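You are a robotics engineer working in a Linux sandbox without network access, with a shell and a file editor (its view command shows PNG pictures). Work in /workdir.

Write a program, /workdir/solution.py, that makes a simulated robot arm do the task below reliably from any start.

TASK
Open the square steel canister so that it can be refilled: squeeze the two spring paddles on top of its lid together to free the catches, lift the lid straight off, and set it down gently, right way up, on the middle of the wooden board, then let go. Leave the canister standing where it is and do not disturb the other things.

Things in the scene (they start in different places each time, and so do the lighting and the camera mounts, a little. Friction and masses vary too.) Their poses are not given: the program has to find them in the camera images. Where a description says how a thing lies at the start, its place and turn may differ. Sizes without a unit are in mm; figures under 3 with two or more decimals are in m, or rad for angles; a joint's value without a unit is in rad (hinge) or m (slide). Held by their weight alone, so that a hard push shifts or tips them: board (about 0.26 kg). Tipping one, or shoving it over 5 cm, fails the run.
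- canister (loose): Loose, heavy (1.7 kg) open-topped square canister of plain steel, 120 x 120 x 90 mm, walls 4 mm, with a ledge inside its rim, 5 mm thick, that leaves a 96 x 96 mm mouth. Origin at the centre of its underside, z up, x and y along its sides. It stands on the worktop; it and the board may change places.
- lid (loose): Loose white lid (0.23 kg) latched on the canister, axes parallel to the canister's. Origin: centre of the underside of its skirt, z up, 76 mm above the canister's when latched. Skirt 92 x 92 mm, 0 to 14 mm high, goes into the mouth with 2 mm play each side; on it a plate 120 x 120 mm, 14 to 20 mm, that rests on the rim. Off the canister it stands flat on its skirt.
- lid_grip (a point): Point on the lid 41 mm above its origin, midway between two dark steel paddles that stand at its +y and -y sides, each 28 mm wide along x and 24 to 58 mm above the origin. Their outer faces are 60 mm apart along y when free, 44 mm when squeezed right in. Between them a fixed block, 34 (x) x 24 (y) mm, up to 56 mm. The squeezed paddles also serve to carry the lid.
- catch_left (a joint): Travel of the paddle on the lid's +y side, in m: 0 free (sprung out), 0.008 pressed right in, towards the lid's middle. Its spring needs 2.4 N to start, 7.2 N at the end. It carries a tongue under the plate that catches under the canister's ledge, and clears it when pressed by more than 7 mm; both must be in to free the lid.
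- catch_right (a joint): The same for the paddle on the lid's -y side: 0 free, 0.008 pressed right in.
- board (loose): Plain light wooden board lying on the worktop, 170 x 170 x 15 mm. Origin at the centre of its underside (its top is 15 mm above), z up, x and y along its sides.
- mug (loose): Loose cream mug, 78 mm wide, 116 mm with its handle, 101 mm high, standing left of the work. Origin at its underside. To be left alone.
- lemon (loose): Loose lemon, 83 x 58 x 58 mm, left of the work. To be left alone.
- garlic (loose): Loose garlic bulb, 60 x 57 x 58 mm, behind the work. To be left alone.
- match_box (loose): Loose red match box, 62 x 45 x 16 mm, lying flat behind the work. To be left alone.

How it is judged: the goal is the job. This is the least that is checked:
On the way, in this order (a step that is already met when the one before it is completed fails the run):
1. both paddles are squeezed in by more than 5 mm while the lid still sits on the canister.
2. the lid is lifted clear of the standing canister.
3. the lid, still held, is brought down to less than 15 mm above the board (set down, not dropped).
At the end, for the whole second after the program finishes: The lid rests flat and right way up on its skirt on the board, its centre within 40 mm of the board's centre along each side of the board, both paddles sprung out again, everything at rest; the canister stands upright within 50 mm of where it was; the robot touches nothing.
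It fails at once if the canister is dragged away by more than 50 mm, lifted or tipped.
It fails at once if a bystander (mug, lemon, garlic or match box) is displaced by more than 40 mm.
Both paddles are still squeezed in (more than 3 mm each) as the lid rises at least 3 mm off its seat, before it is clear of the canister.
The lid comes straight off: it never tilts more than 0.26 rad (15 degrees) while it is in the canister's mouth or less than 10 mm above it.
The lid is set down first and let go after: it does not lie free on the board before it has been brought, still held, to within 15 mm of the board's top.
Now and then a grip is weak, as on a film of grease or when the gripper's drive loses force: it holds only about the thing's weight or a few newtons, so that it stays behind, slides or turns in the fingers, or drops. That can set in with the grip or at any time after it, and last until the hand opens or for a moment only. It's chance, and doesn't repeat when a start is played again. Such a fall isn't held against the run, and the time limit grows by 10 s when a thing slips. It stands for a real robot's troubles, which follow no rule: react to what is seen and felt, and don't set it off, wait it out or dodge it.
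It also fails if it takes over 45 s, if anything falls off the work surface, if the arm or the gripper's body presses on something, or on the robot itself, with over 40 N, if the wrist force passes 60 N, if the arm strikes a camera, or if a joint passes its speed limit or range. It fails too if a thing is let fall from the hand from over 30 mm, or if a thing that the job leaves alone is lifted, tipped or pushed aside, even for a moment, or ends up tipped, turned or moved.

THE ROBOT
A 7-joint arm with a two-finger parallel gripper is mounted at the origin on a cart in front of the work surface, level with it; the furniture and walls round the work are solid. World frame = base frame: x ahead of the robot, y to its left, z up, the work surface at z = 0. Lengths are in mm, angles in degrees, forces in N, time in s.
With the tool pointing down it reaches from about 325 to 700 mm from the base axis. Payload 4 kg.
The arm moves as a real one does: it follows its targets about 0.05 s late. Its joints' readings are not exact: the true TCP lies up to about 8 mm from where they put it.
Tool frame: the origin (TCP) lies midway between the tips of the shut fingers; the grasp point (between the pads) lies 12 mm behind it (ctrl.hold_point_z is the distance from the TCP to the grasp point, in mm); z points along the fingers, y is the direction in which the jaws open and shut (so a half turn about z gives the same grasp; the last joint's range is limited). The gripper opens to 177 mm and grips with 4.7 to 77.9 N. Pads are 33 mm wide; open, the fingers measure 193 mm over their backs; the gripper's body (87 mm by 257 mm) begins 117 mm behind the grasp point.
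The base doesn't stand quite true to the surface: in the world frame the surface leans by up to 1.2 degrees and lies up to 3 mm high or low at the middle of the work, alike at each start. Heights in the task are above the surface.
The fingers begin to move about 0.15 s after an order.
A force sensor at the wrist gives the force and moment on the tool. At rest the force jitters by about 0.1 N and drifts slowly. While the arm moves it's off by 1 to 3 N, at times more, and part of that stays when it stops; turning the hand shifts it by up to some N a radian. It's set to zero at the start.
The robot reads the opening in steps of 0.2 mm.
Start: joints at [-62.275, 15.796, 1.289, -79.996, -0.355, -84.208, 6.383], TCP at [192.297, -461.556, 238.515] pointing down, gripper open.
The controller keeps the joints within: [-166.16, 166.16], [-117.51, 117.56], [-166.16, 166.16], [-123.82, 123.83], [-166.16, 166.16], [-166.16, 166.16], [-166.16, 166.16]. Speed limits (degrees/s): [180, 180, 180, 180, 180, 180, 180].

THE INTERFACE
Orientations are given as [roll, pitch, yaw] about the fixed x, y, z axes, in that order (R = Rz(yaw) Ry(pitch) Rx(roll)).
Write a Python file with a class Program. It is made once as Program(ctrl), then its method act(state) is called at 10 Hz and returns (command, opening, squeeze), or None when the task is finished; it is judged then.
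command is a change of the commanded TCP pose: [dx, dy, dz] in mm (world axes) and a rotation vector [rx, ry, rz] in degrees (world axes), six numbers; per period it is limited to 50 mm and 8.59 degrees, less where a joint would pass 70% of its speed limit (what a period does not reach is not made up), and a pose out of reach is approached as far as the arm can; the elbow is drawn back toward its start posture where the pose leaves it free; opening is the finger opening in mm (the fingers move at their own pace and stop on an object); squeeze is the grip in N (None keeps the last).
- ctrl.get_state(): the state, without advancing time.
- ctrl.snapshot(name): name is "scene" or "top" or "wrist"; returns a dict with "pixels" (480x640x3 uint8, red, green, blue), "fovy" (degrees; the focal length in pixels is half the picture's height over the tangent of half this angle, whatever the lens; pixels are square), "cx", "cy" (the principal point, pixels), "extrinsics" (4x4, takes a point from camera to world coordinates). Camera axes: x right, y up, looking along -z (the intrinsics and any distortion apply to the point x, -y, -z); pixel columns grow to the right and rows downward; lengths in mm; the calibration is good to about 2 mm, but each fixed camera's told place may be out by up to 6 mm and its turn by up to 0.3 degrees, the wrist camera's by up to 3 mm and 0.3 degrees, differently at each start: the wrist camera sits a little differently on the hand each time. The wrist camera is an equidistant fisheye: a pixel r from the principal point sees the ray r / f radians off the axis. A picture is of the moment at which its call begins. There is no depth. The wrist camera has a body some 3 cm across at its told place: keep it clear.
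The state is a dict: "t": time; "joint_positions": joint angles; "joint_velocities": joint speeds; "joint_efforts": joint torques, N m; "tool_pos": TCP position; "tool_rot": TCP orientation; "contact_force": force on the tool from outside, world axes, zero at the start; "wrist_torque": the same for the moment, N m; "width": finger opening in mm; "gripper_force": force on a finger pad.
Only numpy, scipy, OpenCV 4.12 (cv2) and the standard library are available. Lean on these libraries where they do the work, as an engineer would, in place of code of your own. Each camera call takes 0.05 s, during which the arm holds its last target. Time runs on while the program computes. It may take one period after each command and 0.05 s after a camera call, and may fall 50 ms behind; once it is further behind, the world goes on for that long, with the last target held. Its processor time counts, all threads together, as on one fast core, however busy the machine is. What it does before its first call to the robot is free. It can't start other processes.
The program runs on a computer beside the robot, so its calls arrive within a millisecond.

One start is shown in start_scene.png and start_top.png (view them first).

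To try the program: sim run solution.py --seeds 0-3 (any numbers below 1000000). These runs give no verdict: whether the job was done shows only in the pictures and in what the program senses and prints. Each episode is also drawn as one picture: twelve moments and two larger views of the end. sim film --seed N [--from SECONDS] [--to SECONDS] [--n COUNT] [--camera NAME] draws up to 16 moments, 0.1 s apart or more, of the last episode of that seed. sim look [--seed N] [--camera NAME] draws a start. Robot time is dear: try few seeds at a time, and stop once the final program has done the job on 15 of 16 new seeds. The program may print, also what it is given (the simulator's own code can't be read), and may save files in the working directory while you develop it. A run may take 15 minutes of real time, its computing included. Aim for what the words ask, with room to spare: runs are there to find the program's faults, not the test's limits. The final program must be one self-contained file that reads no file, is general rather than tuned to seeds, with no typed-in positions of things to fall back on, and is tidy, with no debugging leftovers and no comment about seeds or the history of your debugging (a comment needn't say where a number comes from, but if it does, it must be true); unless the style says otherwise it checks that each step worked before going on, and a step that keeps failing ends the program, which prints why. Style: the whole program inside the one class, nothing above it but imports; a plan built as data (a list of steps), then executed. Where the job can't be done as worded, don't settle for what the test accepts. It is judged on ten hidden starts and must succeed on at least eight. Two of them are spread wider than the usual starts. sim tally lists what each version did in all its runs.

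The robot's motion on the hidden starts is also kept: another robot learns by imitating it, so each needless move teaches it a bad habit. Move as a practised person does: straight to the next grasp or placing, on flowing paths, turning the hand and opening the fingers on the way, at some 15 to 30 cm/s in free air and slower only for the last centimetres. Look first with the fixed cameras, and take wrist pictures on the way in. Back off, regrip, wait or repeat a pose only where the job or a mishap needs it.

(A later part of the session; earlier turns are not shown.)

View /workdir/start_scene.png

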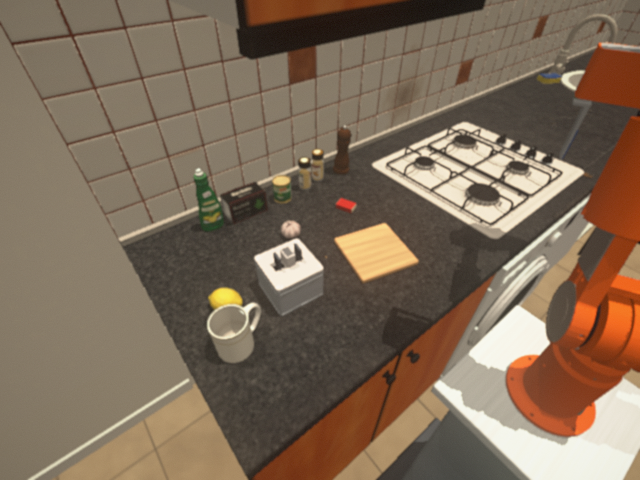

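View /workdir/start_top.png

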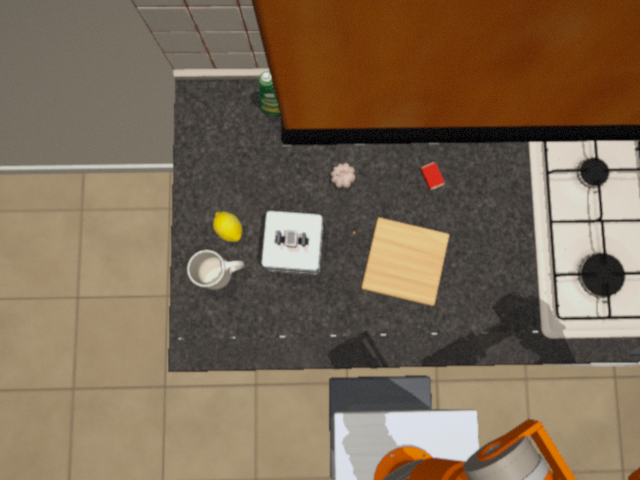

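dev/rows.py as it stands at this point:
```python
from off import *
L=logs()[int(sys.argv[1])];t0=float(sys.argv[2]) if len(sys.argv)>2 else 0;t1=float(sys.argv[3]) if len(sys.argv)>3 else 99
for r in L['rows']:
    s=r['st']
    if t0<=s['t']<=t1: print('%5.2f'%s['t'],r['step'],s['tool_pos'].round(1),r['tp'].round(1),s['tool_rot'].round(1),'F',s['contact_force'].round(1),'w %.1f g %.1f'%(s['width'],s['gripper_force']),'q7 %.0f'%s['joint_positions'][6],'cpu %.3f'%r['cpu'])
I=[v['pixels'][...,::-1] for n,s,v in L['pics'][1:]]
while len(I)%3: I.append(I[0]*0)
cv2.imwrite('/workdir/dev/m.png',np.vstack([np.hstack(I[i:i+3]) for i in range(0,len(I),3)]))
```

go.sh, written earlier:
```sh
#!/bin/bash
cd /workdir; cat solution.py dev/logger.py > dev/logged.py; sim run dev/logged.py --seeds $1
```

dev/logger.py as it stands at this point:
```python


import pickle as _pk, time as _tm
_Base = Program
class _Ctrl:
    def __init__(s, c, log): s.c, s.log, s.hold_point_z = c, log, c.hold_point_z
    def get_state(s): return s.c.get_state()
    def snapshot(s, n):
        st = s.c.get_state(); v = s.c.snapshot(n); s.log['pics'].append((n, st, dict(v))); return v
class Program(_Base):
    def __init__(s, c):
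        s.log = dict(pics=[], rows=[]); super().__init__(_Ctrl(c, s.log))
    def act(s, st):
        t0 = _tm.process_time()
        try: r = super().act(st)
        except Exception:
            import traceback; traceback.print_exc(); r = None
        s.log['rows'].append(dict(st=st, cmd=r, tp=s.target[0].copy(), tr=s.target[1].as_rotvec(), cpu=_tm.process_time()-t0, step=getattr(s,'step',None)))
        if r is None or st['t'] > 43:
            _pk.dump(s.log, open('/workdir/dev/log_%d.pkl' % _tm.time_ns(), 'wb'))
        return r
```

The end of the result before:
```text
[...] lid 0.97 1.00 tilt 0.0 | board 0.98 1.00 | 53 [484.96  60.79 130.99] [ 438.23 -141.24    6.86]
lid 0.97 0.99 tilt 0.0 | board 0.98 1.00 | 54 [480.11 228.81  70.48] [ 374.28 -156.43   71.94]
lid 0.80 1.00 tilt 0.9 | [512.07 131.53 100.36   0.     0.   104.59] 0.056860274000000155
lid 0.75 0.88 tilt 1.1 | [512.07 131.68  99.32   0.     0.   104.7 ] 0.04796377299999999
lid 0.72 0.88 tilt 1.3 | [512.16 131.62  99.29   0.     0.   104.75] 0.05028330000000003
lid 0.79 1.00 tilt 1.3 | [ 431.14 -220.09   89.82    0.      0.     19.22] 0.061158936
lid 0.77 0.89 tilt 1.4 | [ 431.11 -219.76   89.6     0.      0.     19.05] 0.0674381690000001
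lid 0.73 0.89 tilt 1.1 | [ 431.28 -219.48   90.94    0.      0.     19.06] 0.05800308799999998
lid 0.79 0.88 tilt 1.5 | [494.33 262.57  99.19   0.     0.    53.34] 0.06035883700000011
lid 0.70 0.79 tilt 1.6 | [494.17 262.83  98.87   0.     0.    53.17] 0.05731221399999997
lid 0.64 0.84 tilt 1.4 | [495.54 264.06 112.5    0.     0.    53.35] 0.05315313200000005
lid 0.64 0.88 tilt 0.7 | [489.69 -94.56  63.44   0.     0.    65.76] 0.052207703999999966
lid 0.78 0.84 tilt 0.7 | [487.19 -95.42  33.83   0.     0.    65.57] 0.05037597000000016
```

```bash
cd /workdir; mv dev/log_* dev/old/; sed -i 's/^_Base = Program/_Base = Program; np.set_printoptions(precision=1, suppress=True)/' dev/logger.py; dev/go.sh 0; dev/go.sh 47; dev/go.sh 27; python3 dev/rows.py 0 1.2
```

```text
seed 0: ran (10.1 s)
  peaks (forces smoothed over 0.04 s; joint_speed as a share of its limit): {'wrist_N': 5.29, 'joint_speed': 0.17}
  printed:
    lid 0.93 1.00 tilt 0.0 | board 0.98 1.00 | top [ 498.  -191.6   96. ] [603.7 316.9  22.1]
    choice -43.145783104943675 -10 -7.145783104943675 81.74990116752817 41.12469399823016
    pads 1.0 3.5
    lid 0.76 0.97 tilt 0.0 | aim [ 495.8 -195.8   94.8] [  0.    0.  136.8] 2.25
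    lid 0.67 0.74 tilt 0.0 | aim [ 495.7 -196.    94.5] [  0.    0.  136.9] 2.25
    lid 0.65 0.84 tilt 1.3 | hold [ 0.5  0.1 -0.9] 0.0
    lid 0.67 0.85 tilt 1.8 | hold [-0.1  0.  -0.2] 0.0
    touch -0.40580626541039067 [105.6 508.4  22.1]
    lid 0.73 0.79 tilt 2.7 | final [ 0.7 -0.  21.7] 0.0
    The lid is off and stands on the board.
seed 0 drawn, picture: /workdir/pics/film_7_0.png
1 run
seed 47: ran (9.7 s)
  peaks (forces smoothed over 0.04 s; joint_speed as a share of its limit): {'wrist_N': 5.33, 'joint_speed': 0.31}
  printed:
    lid 0.96 1.00 tilt 0.0 | board 0.97 0.99 | top [492.4 -63.   96. ] [628.9 276.   19.7]
    choice -72.09906935682255 -15 -54.099069356822554 72.11075142309403 84.08226405454272
    pads 0.75 2.25
    lid 0.87 0.97 tilt 0.0 | aim [489.2 -72.9  92.9] [  0.    0.  107.3] 1.5
    lid 0.75 0.74 tilt 0.0 | aim [489.4 -73.1  93.2] [  0.    0.  107.3] 1.5
    lid 0.71 0.86 tilt 1.1 | hold [-0.8  0.2  0.4] 0.0
    lid 0.71 0.86 tilt 1.6 | hold [ 0.1 -0.  -0.5] 0.0
    touch 1.072804378388767 [136.5 339.   19.7]
    lid 0.78 0.74 tilt 1.3 | final [-0.6 -0.7 22.8] 0.0
    The lid is off and stands on the board.
seed 47 drawn, picture: /workdir/pics/film_8_47.png
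1 run
seed 27: ran (9.9 s)
  peaks (forces smoothed over 0.04 s; joint_speed as a share of its limit): {'wrist_N': 5.08, 'joint_speed': 0.2}
  printed:
    lid 0.94 0.95 tilt 0.0 | board 0.97 1.00 | top [508. 149.  96.] [485.6 -46.4  12.3]
    choice 4.965439592807883 0 4.965439592807883 92.04313050519335 17.669867843305056
    pads 2.75 5.0
    lid 0.78 1.00 tilt 0.0 | aim [509.6 146.3  97.2] [0.  0.  4.1] 3.875
    lid 0.69 0.76 tilt 0.0 | aim [509.4 146.6  96.6] [0.  0.  4.1] 3.875
    lid 0.63 0.82 tilt 1.3 | hold [-0.3  2.   0.1] 0.0
    lid 0.63 0.84 tilt 1.2 | hold [ 0.1  0.  -0.4] 0.0
    touch -0.40580626541037645 [ -22.4 -195.4   12.3]
    lid 0.75 0.90 tilt 1.1 | final [-0.4 -0.2 20.2] 0.0
    The lid is off and stands on the board.
seed 27 drawn, picture: /workdir/pics/film_9_27.png
1 run
 1.25 reach [ 390.4 -285.4  233.7] [ 419.9 -262.5  233.4] [-179.5   -6.4  -51.6] F [-1.2 -0.2 -0.8] w 99.9 g 0.0 q7 25 cpu 0.000
 1.35 reach [ 411.4 -266.7  234.5] [ 441.2 -243.9  233. ] [-179.5   -7.2  -49.8] F [-1.6  0.7 -1.8] w 99.9 g 0.0 q7 27 cpu 0.000
 1.45 reach [ 430.7 -247.4  233. ] [ 462.2 -225.6  232.3] [-179.7   -7.8  -48.2] F [-1.7 -1.2 -1.5] w 99.9 g 0.0 q7 30 cpu 0.000
 1.55 reach [ 451.2 -228.8  232.1] [ 479.4 -210.5  230.2] [-179.8   -8.3  -46.7] F [-1.5  0.5 -0.7] w 99.9 g 0.0 q7 32 cpu 0.000
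 1.65 reach [ 470.1 -212.   230.7] [ 491.1 -200.3  223.7] [-179.8   -8.9  -45.5] F [-1.   0.7 -0.1] w 99.9 g 0.0 q7 34 cpu 0.000
 1.75 reach [ 484.5 -199.5  226.4] [ 497.2 -194.9  210.5] [-179.9   -9.3  -44.5] F [-1.9  1.  -1.8] w 99.9 g 0.0 q7 35 cpu 0.002
 1.85 reach [ 496.2 -192.3  218.2] [ 499.5 -192.9  196.7] [-179.7   -9.9  -43.7] F [-0.4  0.1 -0.7] w 99.9 g 0.0 q7 36 cpu 0.000
 1.95 reach [ 500.  -188.6  204.2] [ 500.4 -192.3  186.6] [-179.8  -10.   -43.3] F [-0.5  0.1 -1.4] w 99.9 g 0.0 q7 37 cpu 0.046
 2.10 reach [ 501.5 -189.8  192.8] [ 500.  -193.2  176.6] [-179.8  -10.1  -43.3] F [-1.4 -0.4  0.1] w 99.9 g 0.0 q7 37 cpu 0.000
 2.20 reach [ 500.8 -190.9  181.6] [ 498.8 -195.   166.7] [-179.9  -10.   -43.4] F [-2.3 -0.1 -1. ] w 95.6 g 0.0 q7 37 cpu 0.001
 2.30 reach [ 499.6 -193.3  171.1] [ 497.8 -196.5  156.8] [-179.9  -10.   -43.5] F [-1.6  0.7 -0.6] w 80.3 g 0.0 q7 37 cpu 0.000
 2.40 reach [ 498.2 -195.6  161. ] [ 497.3 -197.2  147.5] [-179.9  -10.   -43.6] F [-1.6 -0.2 -1.6] w 76.5 g 0.0 q7 37 cpu 0.000
 2.50 close_in [ 497.4 -196.9  151.2] [ 497.3 -197.3  138.8] [-179.9  -10.   -43.6] F [-1.9 -0.3 -1.4] w 76.0 g 0.0 q7 37 cpu 0.038
 2.65 close_in [ 498.  -197.5  142.8] [ 497.2 -197.4  130. ] [-179.9  -10.1  -43.5] F [-0.7 -0.3 -0.5] w 76.0 g 0.0 q7 37 cpu 0.000
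 2.75 close_in [ 497.3 -197.2  133.6] [ 497.2 -197.4  121.3] [-179.9  -10.   -43.5] F [-1.3  0.4 -1.7] w 76.0 g 0.0 q7 37 cpu 0.000
 2.85 close_in [ 497.2 -197.3  124.7] [ 497.2 -197.4  112.8] [-179.9  -10.   -43.5] F [-1.4 -0.7 -0.7] w 76.0 g 0.0 q7 37 cpu 0.000
 2.95 close_in [ 497.2 -197.3  116.1] [ 497.2 -197.4  107.1] [-179.9  -10.   -43.4] F [-1.2  0.  -0.7] w 76.0 g 0.0 q7 37 cpu 0.001
 3.05 close_in [ 497.  -197.3  109.1] [ 497.2 -197.4  105.2] [-180.   -10.   -43.4] F [-1.6 -0.5 -0.8] w 76.0 g 0.0 q7 37 cpu 0.000
 3.15 squeeze [ 497.  -197.7  105.7] [ 497.2 -197.4  105.2] [180.  -10.  -43.4] F [-1.6 -0.2 -1.5] w 76.0 g 0.0 q7 37 cpu 0.000
 3.25 squeeze [ 496.9 -198.1  105.1] [ 497.2 -197.4  105.2] [179.9 -10.1 -43.4] F [-1.4 -0.4 -0.8] w 76.0 g 0.0 q7 37 cpu 0.000
 3.35 squeeze [ 496.1 -197.7  104.6] [ 497.2 -197.4  105.2] [179.9 -10.  -43.4] F [-1.7 -0.4 -0.9] w 71.7 g 0.0 q7 37 cpu 0.000
 3.45 squeeze [ 495.6 -197.4  104.3] [ 497.2 -197.4  105.2] [179.9  -9.9 -43.4] F [-1.5 -0.2 -0.3] w 54.5 g 4.3 q7 37 cpu 0.000
 3.55 lift [ 496.2 -197.4  104.6] [ 497.2 -197.4  106.5] [180.  -10.  -43.3] F [-0.9 -0.3 -1.5] w 42.8 g 23.8 q7 37 cpu 0.001
 3.65 lift [ 496.5 -197.2  104.9] [ 497.2 -197.4  110.5] [-180.   -10.   -43.2] F [-2.1 -0.2 -4.1] w 42.8 g 23.8 q7 36 cpu 0.000
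 3.75 lift [ 496.6 -196.9  106.8] [ 497.2 -197.4  116.7] [180.   -9.9 -43.3] F [-1.6  0.  -4.1] w 42.8 g 23.8 q7 36 cpu 0.000
 3.85 lift [ 496.2 -196.9  111. ] [ 497.2 -197.4  123.2] [179.9  -9.7 -43.3] F [-1.5 -0.1 -4.1] w 42.8 g 23.8 q7 36 cpu 0.000
 3.95 carry [ 496.9 -197.2  118.4] [ 497.4 -196.3  132.7] [180.   -9.8 -43.4] F [-1.6  0.2 -4. ] w 42.8 g 23.8 q7 36 cpu 0.076
 4.10 carry [ 496.2 -196.5  127. ] [ 498.4 -191.8  145.6] [179.9  -9.8 -43.3] F [-2.3 -0.3 -4.8] w 42.8 g 23.8 q7 35 cpu 0.000
 4.20 carry [ 497.3 -194.8  139.5] [ 500.6 -180.8  152.4] [180.   -9.9 -43.1] F [-1.1 -1.1 -3.2] w 42.8 g 23.8 q7 35 cpu 0.000
 4.30 carry [ 498.3 -190.2  150.3] [ 504.4 -162.5  154.3] [180.  -10.1 -42.8] F [-1.6 -1.7 -2.8] w 42.8 g 23.8 q7 35 cpu 0.000
 4.40 carry [ 500.6 -176.1  154.3] [ 509.4 -138.2  154.5] [-180.   -10.1  -42.3] F [-3.7 -1.2 -3.8] w 42.8 g 23.8 q7 36 cpu 0.001
 4.50 carry [ 508.9 -151.   156.5] [ 515.1 -110.8  154.5] [-179.7  -10.2  -41. ] F [-1.4 -1.2 -3.9] w 42.8 g 23.8 q7 38 cpu 0.000
 4.60 carry [ 515.7 -120.5  156.4] [520.7 -83.5 154.5] [-179.6  -10.1  -39.3] F [-1.1  0.1 -3.7] w 42.8 g 23.8 q7 40 cpu 0.000
 4.70 carry [521.4 -92.2 156.5] [526.4 -56.1 154.5] [-179.6  -10.1  -37.7] F [-2.2 -1.8 -3.5] w 42.8 g 23.8 q7 42 cpu 0.000
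 4.80 carry [525.6 -64.7 156.6] [532.  -28.7 154.5] [-179.6  -10.1  -36.1] F [-2.5 -0.9 -4.4] w 42.8 g 23.8 q7 44 cpu 0.001
 4.90 carry [529.9 -37.5 156.6] [537.7  -1.4 154.5] [-179.6  -10.1  -34.4] F [-1.6 -1.3 -3.3] w 42.8 g 23.8 q7 46 cpu 0.000
 5.00 carry [535.4 -10.1 156.9] [543.3  26.  154.5] [-179.6  -10.1  -32.5] F [-1.3 -1.3 -3.6] w 42.8 g 23.8 q7 47 cpu 0.000
 5.10 carry [540.9  17.2 156.9] [549.   53.3 154.5] [-179.6  -10.1  -30.5] F [-3.7 -0.3 -5. ] w 42.8 g 23.8 q7 49 cpu 0.000
 5.20 carry [546.4  44.6 157. ] [554.6  80.7 154.5] [-179.6  -10.1  -28.5] F [-2.3 -2.  -4.7] w 42.8 g 23.8 q7 50 cpu 0.000
 5.30 carry [551.9  72.  157. ] [560.3 108.1 154.5] [-179.6  -10.1  -26.5] F [-1.9 -1.4 -4.2] w 42.8 g 23.8 q7 51 cpu 0.000
 5.40 carry [557.4  99.3 157. ] [565.9 135.4 154.5] [-179.6  -10.1  -24.4] F [-3.7  0.1 -5.1] w 42.8 g 23.8 q7 51 cpu 0.002
 5.50 carry [562.9 126.7 157. ] [571.6 162.8 154.5] [-179.6  -10.1  -22.3] F [-4.  -1.6 -3.4] w 42.8 g 23.8 q7 52 cpu 0.000
 5.60 carry [568.4 154.  157.1] [577.2 190.1 154.5] [-179.6  -10.1  -20.3] F [-3.3 -0.6 -3. ] w 42.8 g 23.8 q7 53 cpu 0.000
 5.70 carry [573.9 181.4 157.1] [582.9 217.5 154.5] [-179.6  -10.1  -18.4] F [-3.1 -1.4 -2.8] w 42.8 g 23.8 q7 53 cpu 0.000
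 5.80 carry [579.5 208.8 157.1] [588.5 244.9 154.5] [-179.6  -10.1  -16.5] F [-2.6 -1.4 -3.2] w 42.8 g 23.8 q7 54 cpu 0.000
 5.90 carry [585.  236.1 157.2] [593.8 270.5 154.4] [-179.6  -10.1  -14.7] F [-3.5 -2.8 -2.5] w 42.8 g 23.8 q7 54 cpu 0.000
 6.00 carry [590.2 262.8 157.1] [597.9 290.4 153.2] [-179.6  -10.   -13.1] F [-2.5 -0.3 -2.8] w 42.8 g 23.8 q7 54 cpu 0.000
 6.10 carry [594.5 285.9 156.4] [600.6 303.4 147.9] [-179.6  -10.   -11.6] F [-3.6 -0.2 -3. ] w 42.8 g 23.8 q7 54 cpu 0.000
 6.20 carry [598.3 302.3 153. ] [601.9 309.5 135.8] [-179.5  -10.1  -10.4] F [-3.7 -0.5 -2.7] w 42.8 g 23.8 q7 54 cpu 0.000
 6.30 carry [599.2 310.9 143.3] [602.2 311.  116.5] [-179.7   -9.9   -9.2] F [-6.  -1.9 -3.7] w 42.8 g 23.8 q7 54 cpu 0.000
 6.40 carry [602.9 314.6 128.2] [602.2 311.2  98.6] [-179.5  -10.2   -8.4] F [-3.4 -0.6 -3.5] w 42.8 g 23.8 q7 53 cpu 0.000
 6.50 carry [602.4 313.4 108.6] [602.2 311.2  86.6] [-179.8  -10.1   -7.9] F [-5.3 -1.9 -4.3] w 42.8 g 23.8 q7 53 cpu 0.000
 6.60 set_down [602.7 312.5  93.7] [602.2 311.2  77.4] [-179.9  -10.1   -7.6] F [-4.7 -2.2 -4.1] w 42.8 g 23.8 q7 53 cpu 0.042
 6.75 set_down [603.9 312.5  83.9] [602.3 311.1  68.4] [-179.8  -10.3   -7.5] F [-2.9 -1.2 -2. ] w 42.8 g 23.8 q7 53 cpu 0.000
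 6.85 set_down [602.7 311.7  73.3] [602.3 311.1  61.9] [-179.9  -10.1   -7.5] F [-3.5 -1.7 -3.1] w 42.8 g 23.8 q7 53 cpu 0.000
 6.95 set_down [602.3 311.3  64.8] [602.3 311.1  58.8] [-179.9  -10.    -7.5] F [-4.5 -1.6 -3.4] w 42.8 g 23.8 q7 53 cpu 0.001
 7.05 set_down [602.2 311.2  60. ] [602.3 311.1  57.4] [-180.   -10.    -7.5] F [-4.3 -2.  -3.6] w 42.8 g 23.8 q7 53 cpu 0.000
 7.15 set_down [602.4 311.3  58.1] [602.3 311.1  55.9] [-179.9  -10.    -7.5] F [-4.1 -1.2 -3.3] w 42.8 g 23.8 q7 53 cpu 0.000
 7.25 set_down [602.5 311.3  56.8] [602.3 311.1  54.4] [-179.9  -10.    -7.5] F [-4.  -1.3 -3.9] w 42.8 g 23.8 q7 52 cpu 0.000
 7.35 set_down [602.4 311.2  55.2] [602.3 311.1  52.9] [-179.9  -10.    -7.5] F [-3.7 -1.5 -3.3] w 42.8 g 23.8 q7 52 cpu 0.000
 7.45 set_down [602.4 311.2  53.6] [602.3 311.1  51.4] [-179.9  -10.    -7.5] F [-4.  -1.4 -3.6] w 42.8 g 23.8 q7 52 cpu 0.000
 7.55 set_down [602.3 311.2  52.1] [602.3 311.1  50. ] [-179.9  -10.    -7.5] F [-4.3 -1.2 -2.1] w 42.8 g 23.8 q7 52 cpu 0.000
 7.65 set_down [602.9 311.2  51.7] [602.3 311.1  51.4] [-179.9  -10.1   -7.5] F [-6.  -1.5  4.4] w 43.0 g 23.7 q7 52 cpu 0.000
 7.75 let_go [602.9 311.2  51.7] [602.3 311.1  51.4] [-179.9  -10.1   -7.4] F [-4.  -0.7  4. ] w 43.0 g 23.8 q7 52 cpu 0.000
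 7.85 let_go [602.8 311.1  51.7] [602.3 311.1  51.4] [-179.9  -10.1   -7.2] F [-3.9 -1.1  3.7] w 43.0 g 23.8 q7 51 cpu 0.000
 7.95 let_go [602.5 311.   51.4] [602.3 311.1  51.4] [-180.   -10.1   -7.2] F [-4.  -1.4  3.8] w 47.3 g 6.0 q7 51 cpu 0.000
 8.05 withdraw [602.1 311.1  50.9] [602.3 311.1  54.5] [-180.   -10.    -7.2] F [-3.3 -0.6 -1.1] w 64.5 g 0.0 q7 51 cpu 0.000
 8.15 withdraw [600.8 310.6  51.1] [602.3 311.1  63.7] [179.9  -9.8  -7.3] F [-4.7 -1.8 -0.9] w 74.6 g 0.0 q7 51 cpu 0.000
 8.25 withdraw [600.3 310.2  54.9] [602.3 311.1  79.1] [179.8  -9.6  -7.3] F [-4.2 -2.2 -2.4] w 75.8 g 0.0 q7 51 cpu 0.000
 8.35 withdraw [600.7 310.4  68.1] [602.3 311.1  98.8] [179.8  -9.7  -7.3] F [-4.9 -2.6 -0.9] w 76.0 g 0.0 q7 50 cpu 0.000
 8.45 withdraw [601.5 310.2  86.8] [602.3 311.1 114.2] [179.8  -9.7  -7.4] F [-5.1 -1.8 -1.1] w 76.0 g 0.0 q7 50 cpu 0.000
 8.55 withdraw [602.6 310.  105.3] [602.3 311.1 123.4] [179.9  -9.9  -7.4] F [-3.6 -1.9 -1. ] w 76.0 g 0.0 q7 49 cpu 0.000
 8.65 withdraw [602.6 310.3 117.6] [602.3 311.1 126.4] [179.9  -9.9  -7.5] F [-3.9 -2.7 -1.5] w 76.0 g 0.0 q7 49 cpu 0.000
 8.75 withdraw [602.2 311.4 123.8] [602.3 311.1 126.4] [-180.    -9.9   -7.4] F [-3.5 -1.1 -0.7] w 76.0 g 0.0 q7 49 cpu 0.070
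```

View /workdir/pics/film_8_47.png

```bash
cd /workdir; python3 dev/rows.py 2 2.8 5.5
```

View /workdir/dev/m.png

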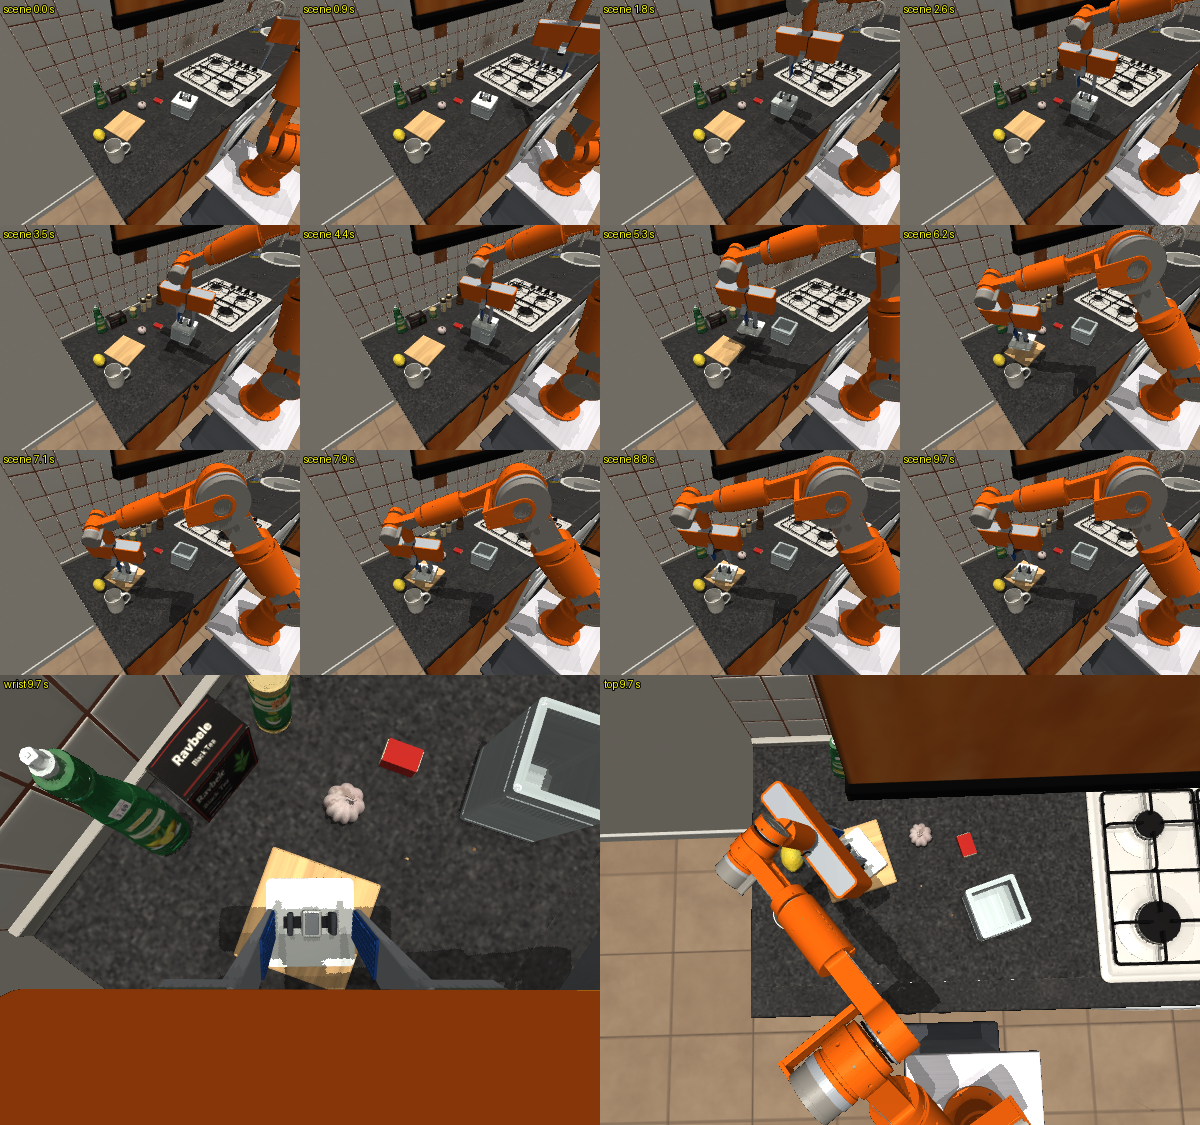

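```text
 2.85 reach [503.1 147.7 216.8] [508.  149.  196.5] [-179.9   -0.1    4.5] F [-1.5  4.6 -0.4] w 99.9 g 0.0 q7 25 cpu 0.001
 2.95 reach [507.2 150.8 203.8] [508.9 150.1 184.6] [-179.9   -0.2    4.7] F [ 0.   2.6 -0.2] w 99.9 g 0.0 q7 25 cpu 0.053
 3.10 reach [509.5 147.5 191.2] [509.3 148.9 172.7] [179.9  -0.2   4.3] F [-0.1  1.3  0.6] w 99.9 g 0.0 q7 25 cpu 0.000
 3.20 reach [510.5 146.1 178.4] [509.5 147.1 160.9] [179.9  -0.1   4. ] F [-0.2  2.1 -0.6] w 95.6 g 0.0 q7 25 cpu 0.000
 3.30 reach [510.4 145.8 166.2] [509.6 146.3 149.7] [179.8  -0.1   3.9] F [-0.4  3.1 -0.8] w 80.3 g 0.0 q7 25 cpu 0.000
 3.40 close_in [510.  146.2 154.5] [509.5 146.4 140.9] [179.9  -0.1   3.8] F [ 0.   2.7 -1.2] w 76.5 g 0.0 q7 25 cpu 0.049
 3.55 close_in [510.1 145.5 145. ] [509.5 146.6 132.1] [179.9  -0.1   3.7] F [-1.   1.9  0.2] w 76.0 g 0.0 q7 25 cpu 0.000
 3.65 close_in [509.8 146.7 135.8] [509.4 146.6 123.3] [180.   -0.1   3.8] F [-0.7  2.4 -0.5] w 76.0 g 0.0 q7 25 cpu 0.000
 3.75 close_in [509.6 146.7 126.9] [509.4 146.6 114.7] [180.   -0.    3.8] F [-0.7  1.8 -0.2] w 76.0 g 0.0 q7 24 cpu 0.000
 3.85 close_in [509.6 146.6 118.2] [509.4 146.6 109. ] [180.   -0.    3.8] F [-0.4  1.8 -0.6] w 76.0 g 0.0 q7 24 cpu 0.000
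 3.95 close_in [509.3 146.5 111.1] [509.4 146.6 107.1] [180.    0.    3.8] F [-0.7  2.3 -0.7] w 76.0 g 0.0 q7 24 cpu 0.000
 4.05 squeeze [509.3 146.5 107.6] [509.4 146.6 107.1] [180.    0.    3.8] F [-0.5  2.3 -0.5] w 76.0 g 0.0 q7 24 cpu 0.000
 4.15 squeeze [508.8 146.5 106.6] [509.4 146.6 107.1] [180.    0.1   3.8] F [-0.4  2.3 -0.3] w 76.0 g 0.0 q7 24 cpu 0.000
 4.25 squeeze [507.7 146.9 106. ] [509.4 146.6 107.1] [180.    0.2   3.9] F [-0.3  2.3 -0.1] w 71.7 g 0.0 q7 24 cpu 0.000
 4.35 squeeze [507.2 148.  106. ] [509.4 146.6 107.1] [-180.     0.2    4.1] F [-0.7  2.8 -0.6] w 54.5 g 4.3 q7 23 cpu 0.000
 4.45 lift [507.2 147.6 106.4] [509.4 146.6 108.4] [180.    0.3   4. ] F [-0.5  2.3 -1.7] w 43.0 g 23.9 q7 23 cpu 0.000
 4.55 lift [508.4 147.7 107. ] [509.4 146.6 112.4] [-180.     0.1    3.9] F [-0.7  2.4 -2. ] w 43.0 g 23.9 q7 23 cpu 0.000
 4.65 lift [509.1 147.8 109.3] [509.4 146.6 118.6] [-179.9    0.1    4.1] F [-0.4  2.3 -2.1] w 43.0 g 23.9 q7 23 cpu 0.000
 4.75 lift [509.1 147.4 113.3] [509.4 146.6 125.1] [-180.     0.2    4.1] F [-0.2  1.9 -3.7] w 43.0 g 23.9 q7 22 cpu 0.000
 4.85 carry [509.  147.  120.3] [509.3 145.4 134.5] [180.    0.2   4. ] F [-1.2  2.7 -1.8] w 43.0 g 23.9 q7 22 cpu 0.057
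 5.00 carry [509.  146.4 129. ] [508.7 140.5 146.9] [-180.     0.1    3.9] F [-0.6  2.6 -3. ] w 43.0 g 23.9 q7 22 cpu 0.000
 5.10 carry [509.  143.5 141. ] [507.3 129.1 153.3] [-180.    0.    4.] F [-0.2  2.2 -1.7] w 43.0 g 23.9 q7 21 cpu 0.000
 5.20 carry [508.4 136.2 151.3] [505.  110.5 155.1] [-179.9   -0.2    4.1] F [-0.3  3.1 -1. ] w 43.0 g 23.9 q7 20 cpu 0.000
 5.30 carry [508.1 120.8 156.5] [501.9  85.9 155.2] [-179.9   -0.3    4.2] F [ 0.8  3.7 -0.4] w 43.0 g 23.9 q7 18 cpu 0.000
 5.40 carry [504.6  98.  157.5] [498.5  58.3 155.2] [-179.9   -0.2    4.2] F [-0.3  2.5 -1.8] w 43.0 g 23.9 q7 15 cpu 0.000
 5.50 carry [501.4  71.1 157.6] [495.1  30.8 155.2] [-180.    -0.2    4.2] F [-0.5  1.2 -3.8] w 43.0 g 23.9 q7 12 cpu 0.000
```

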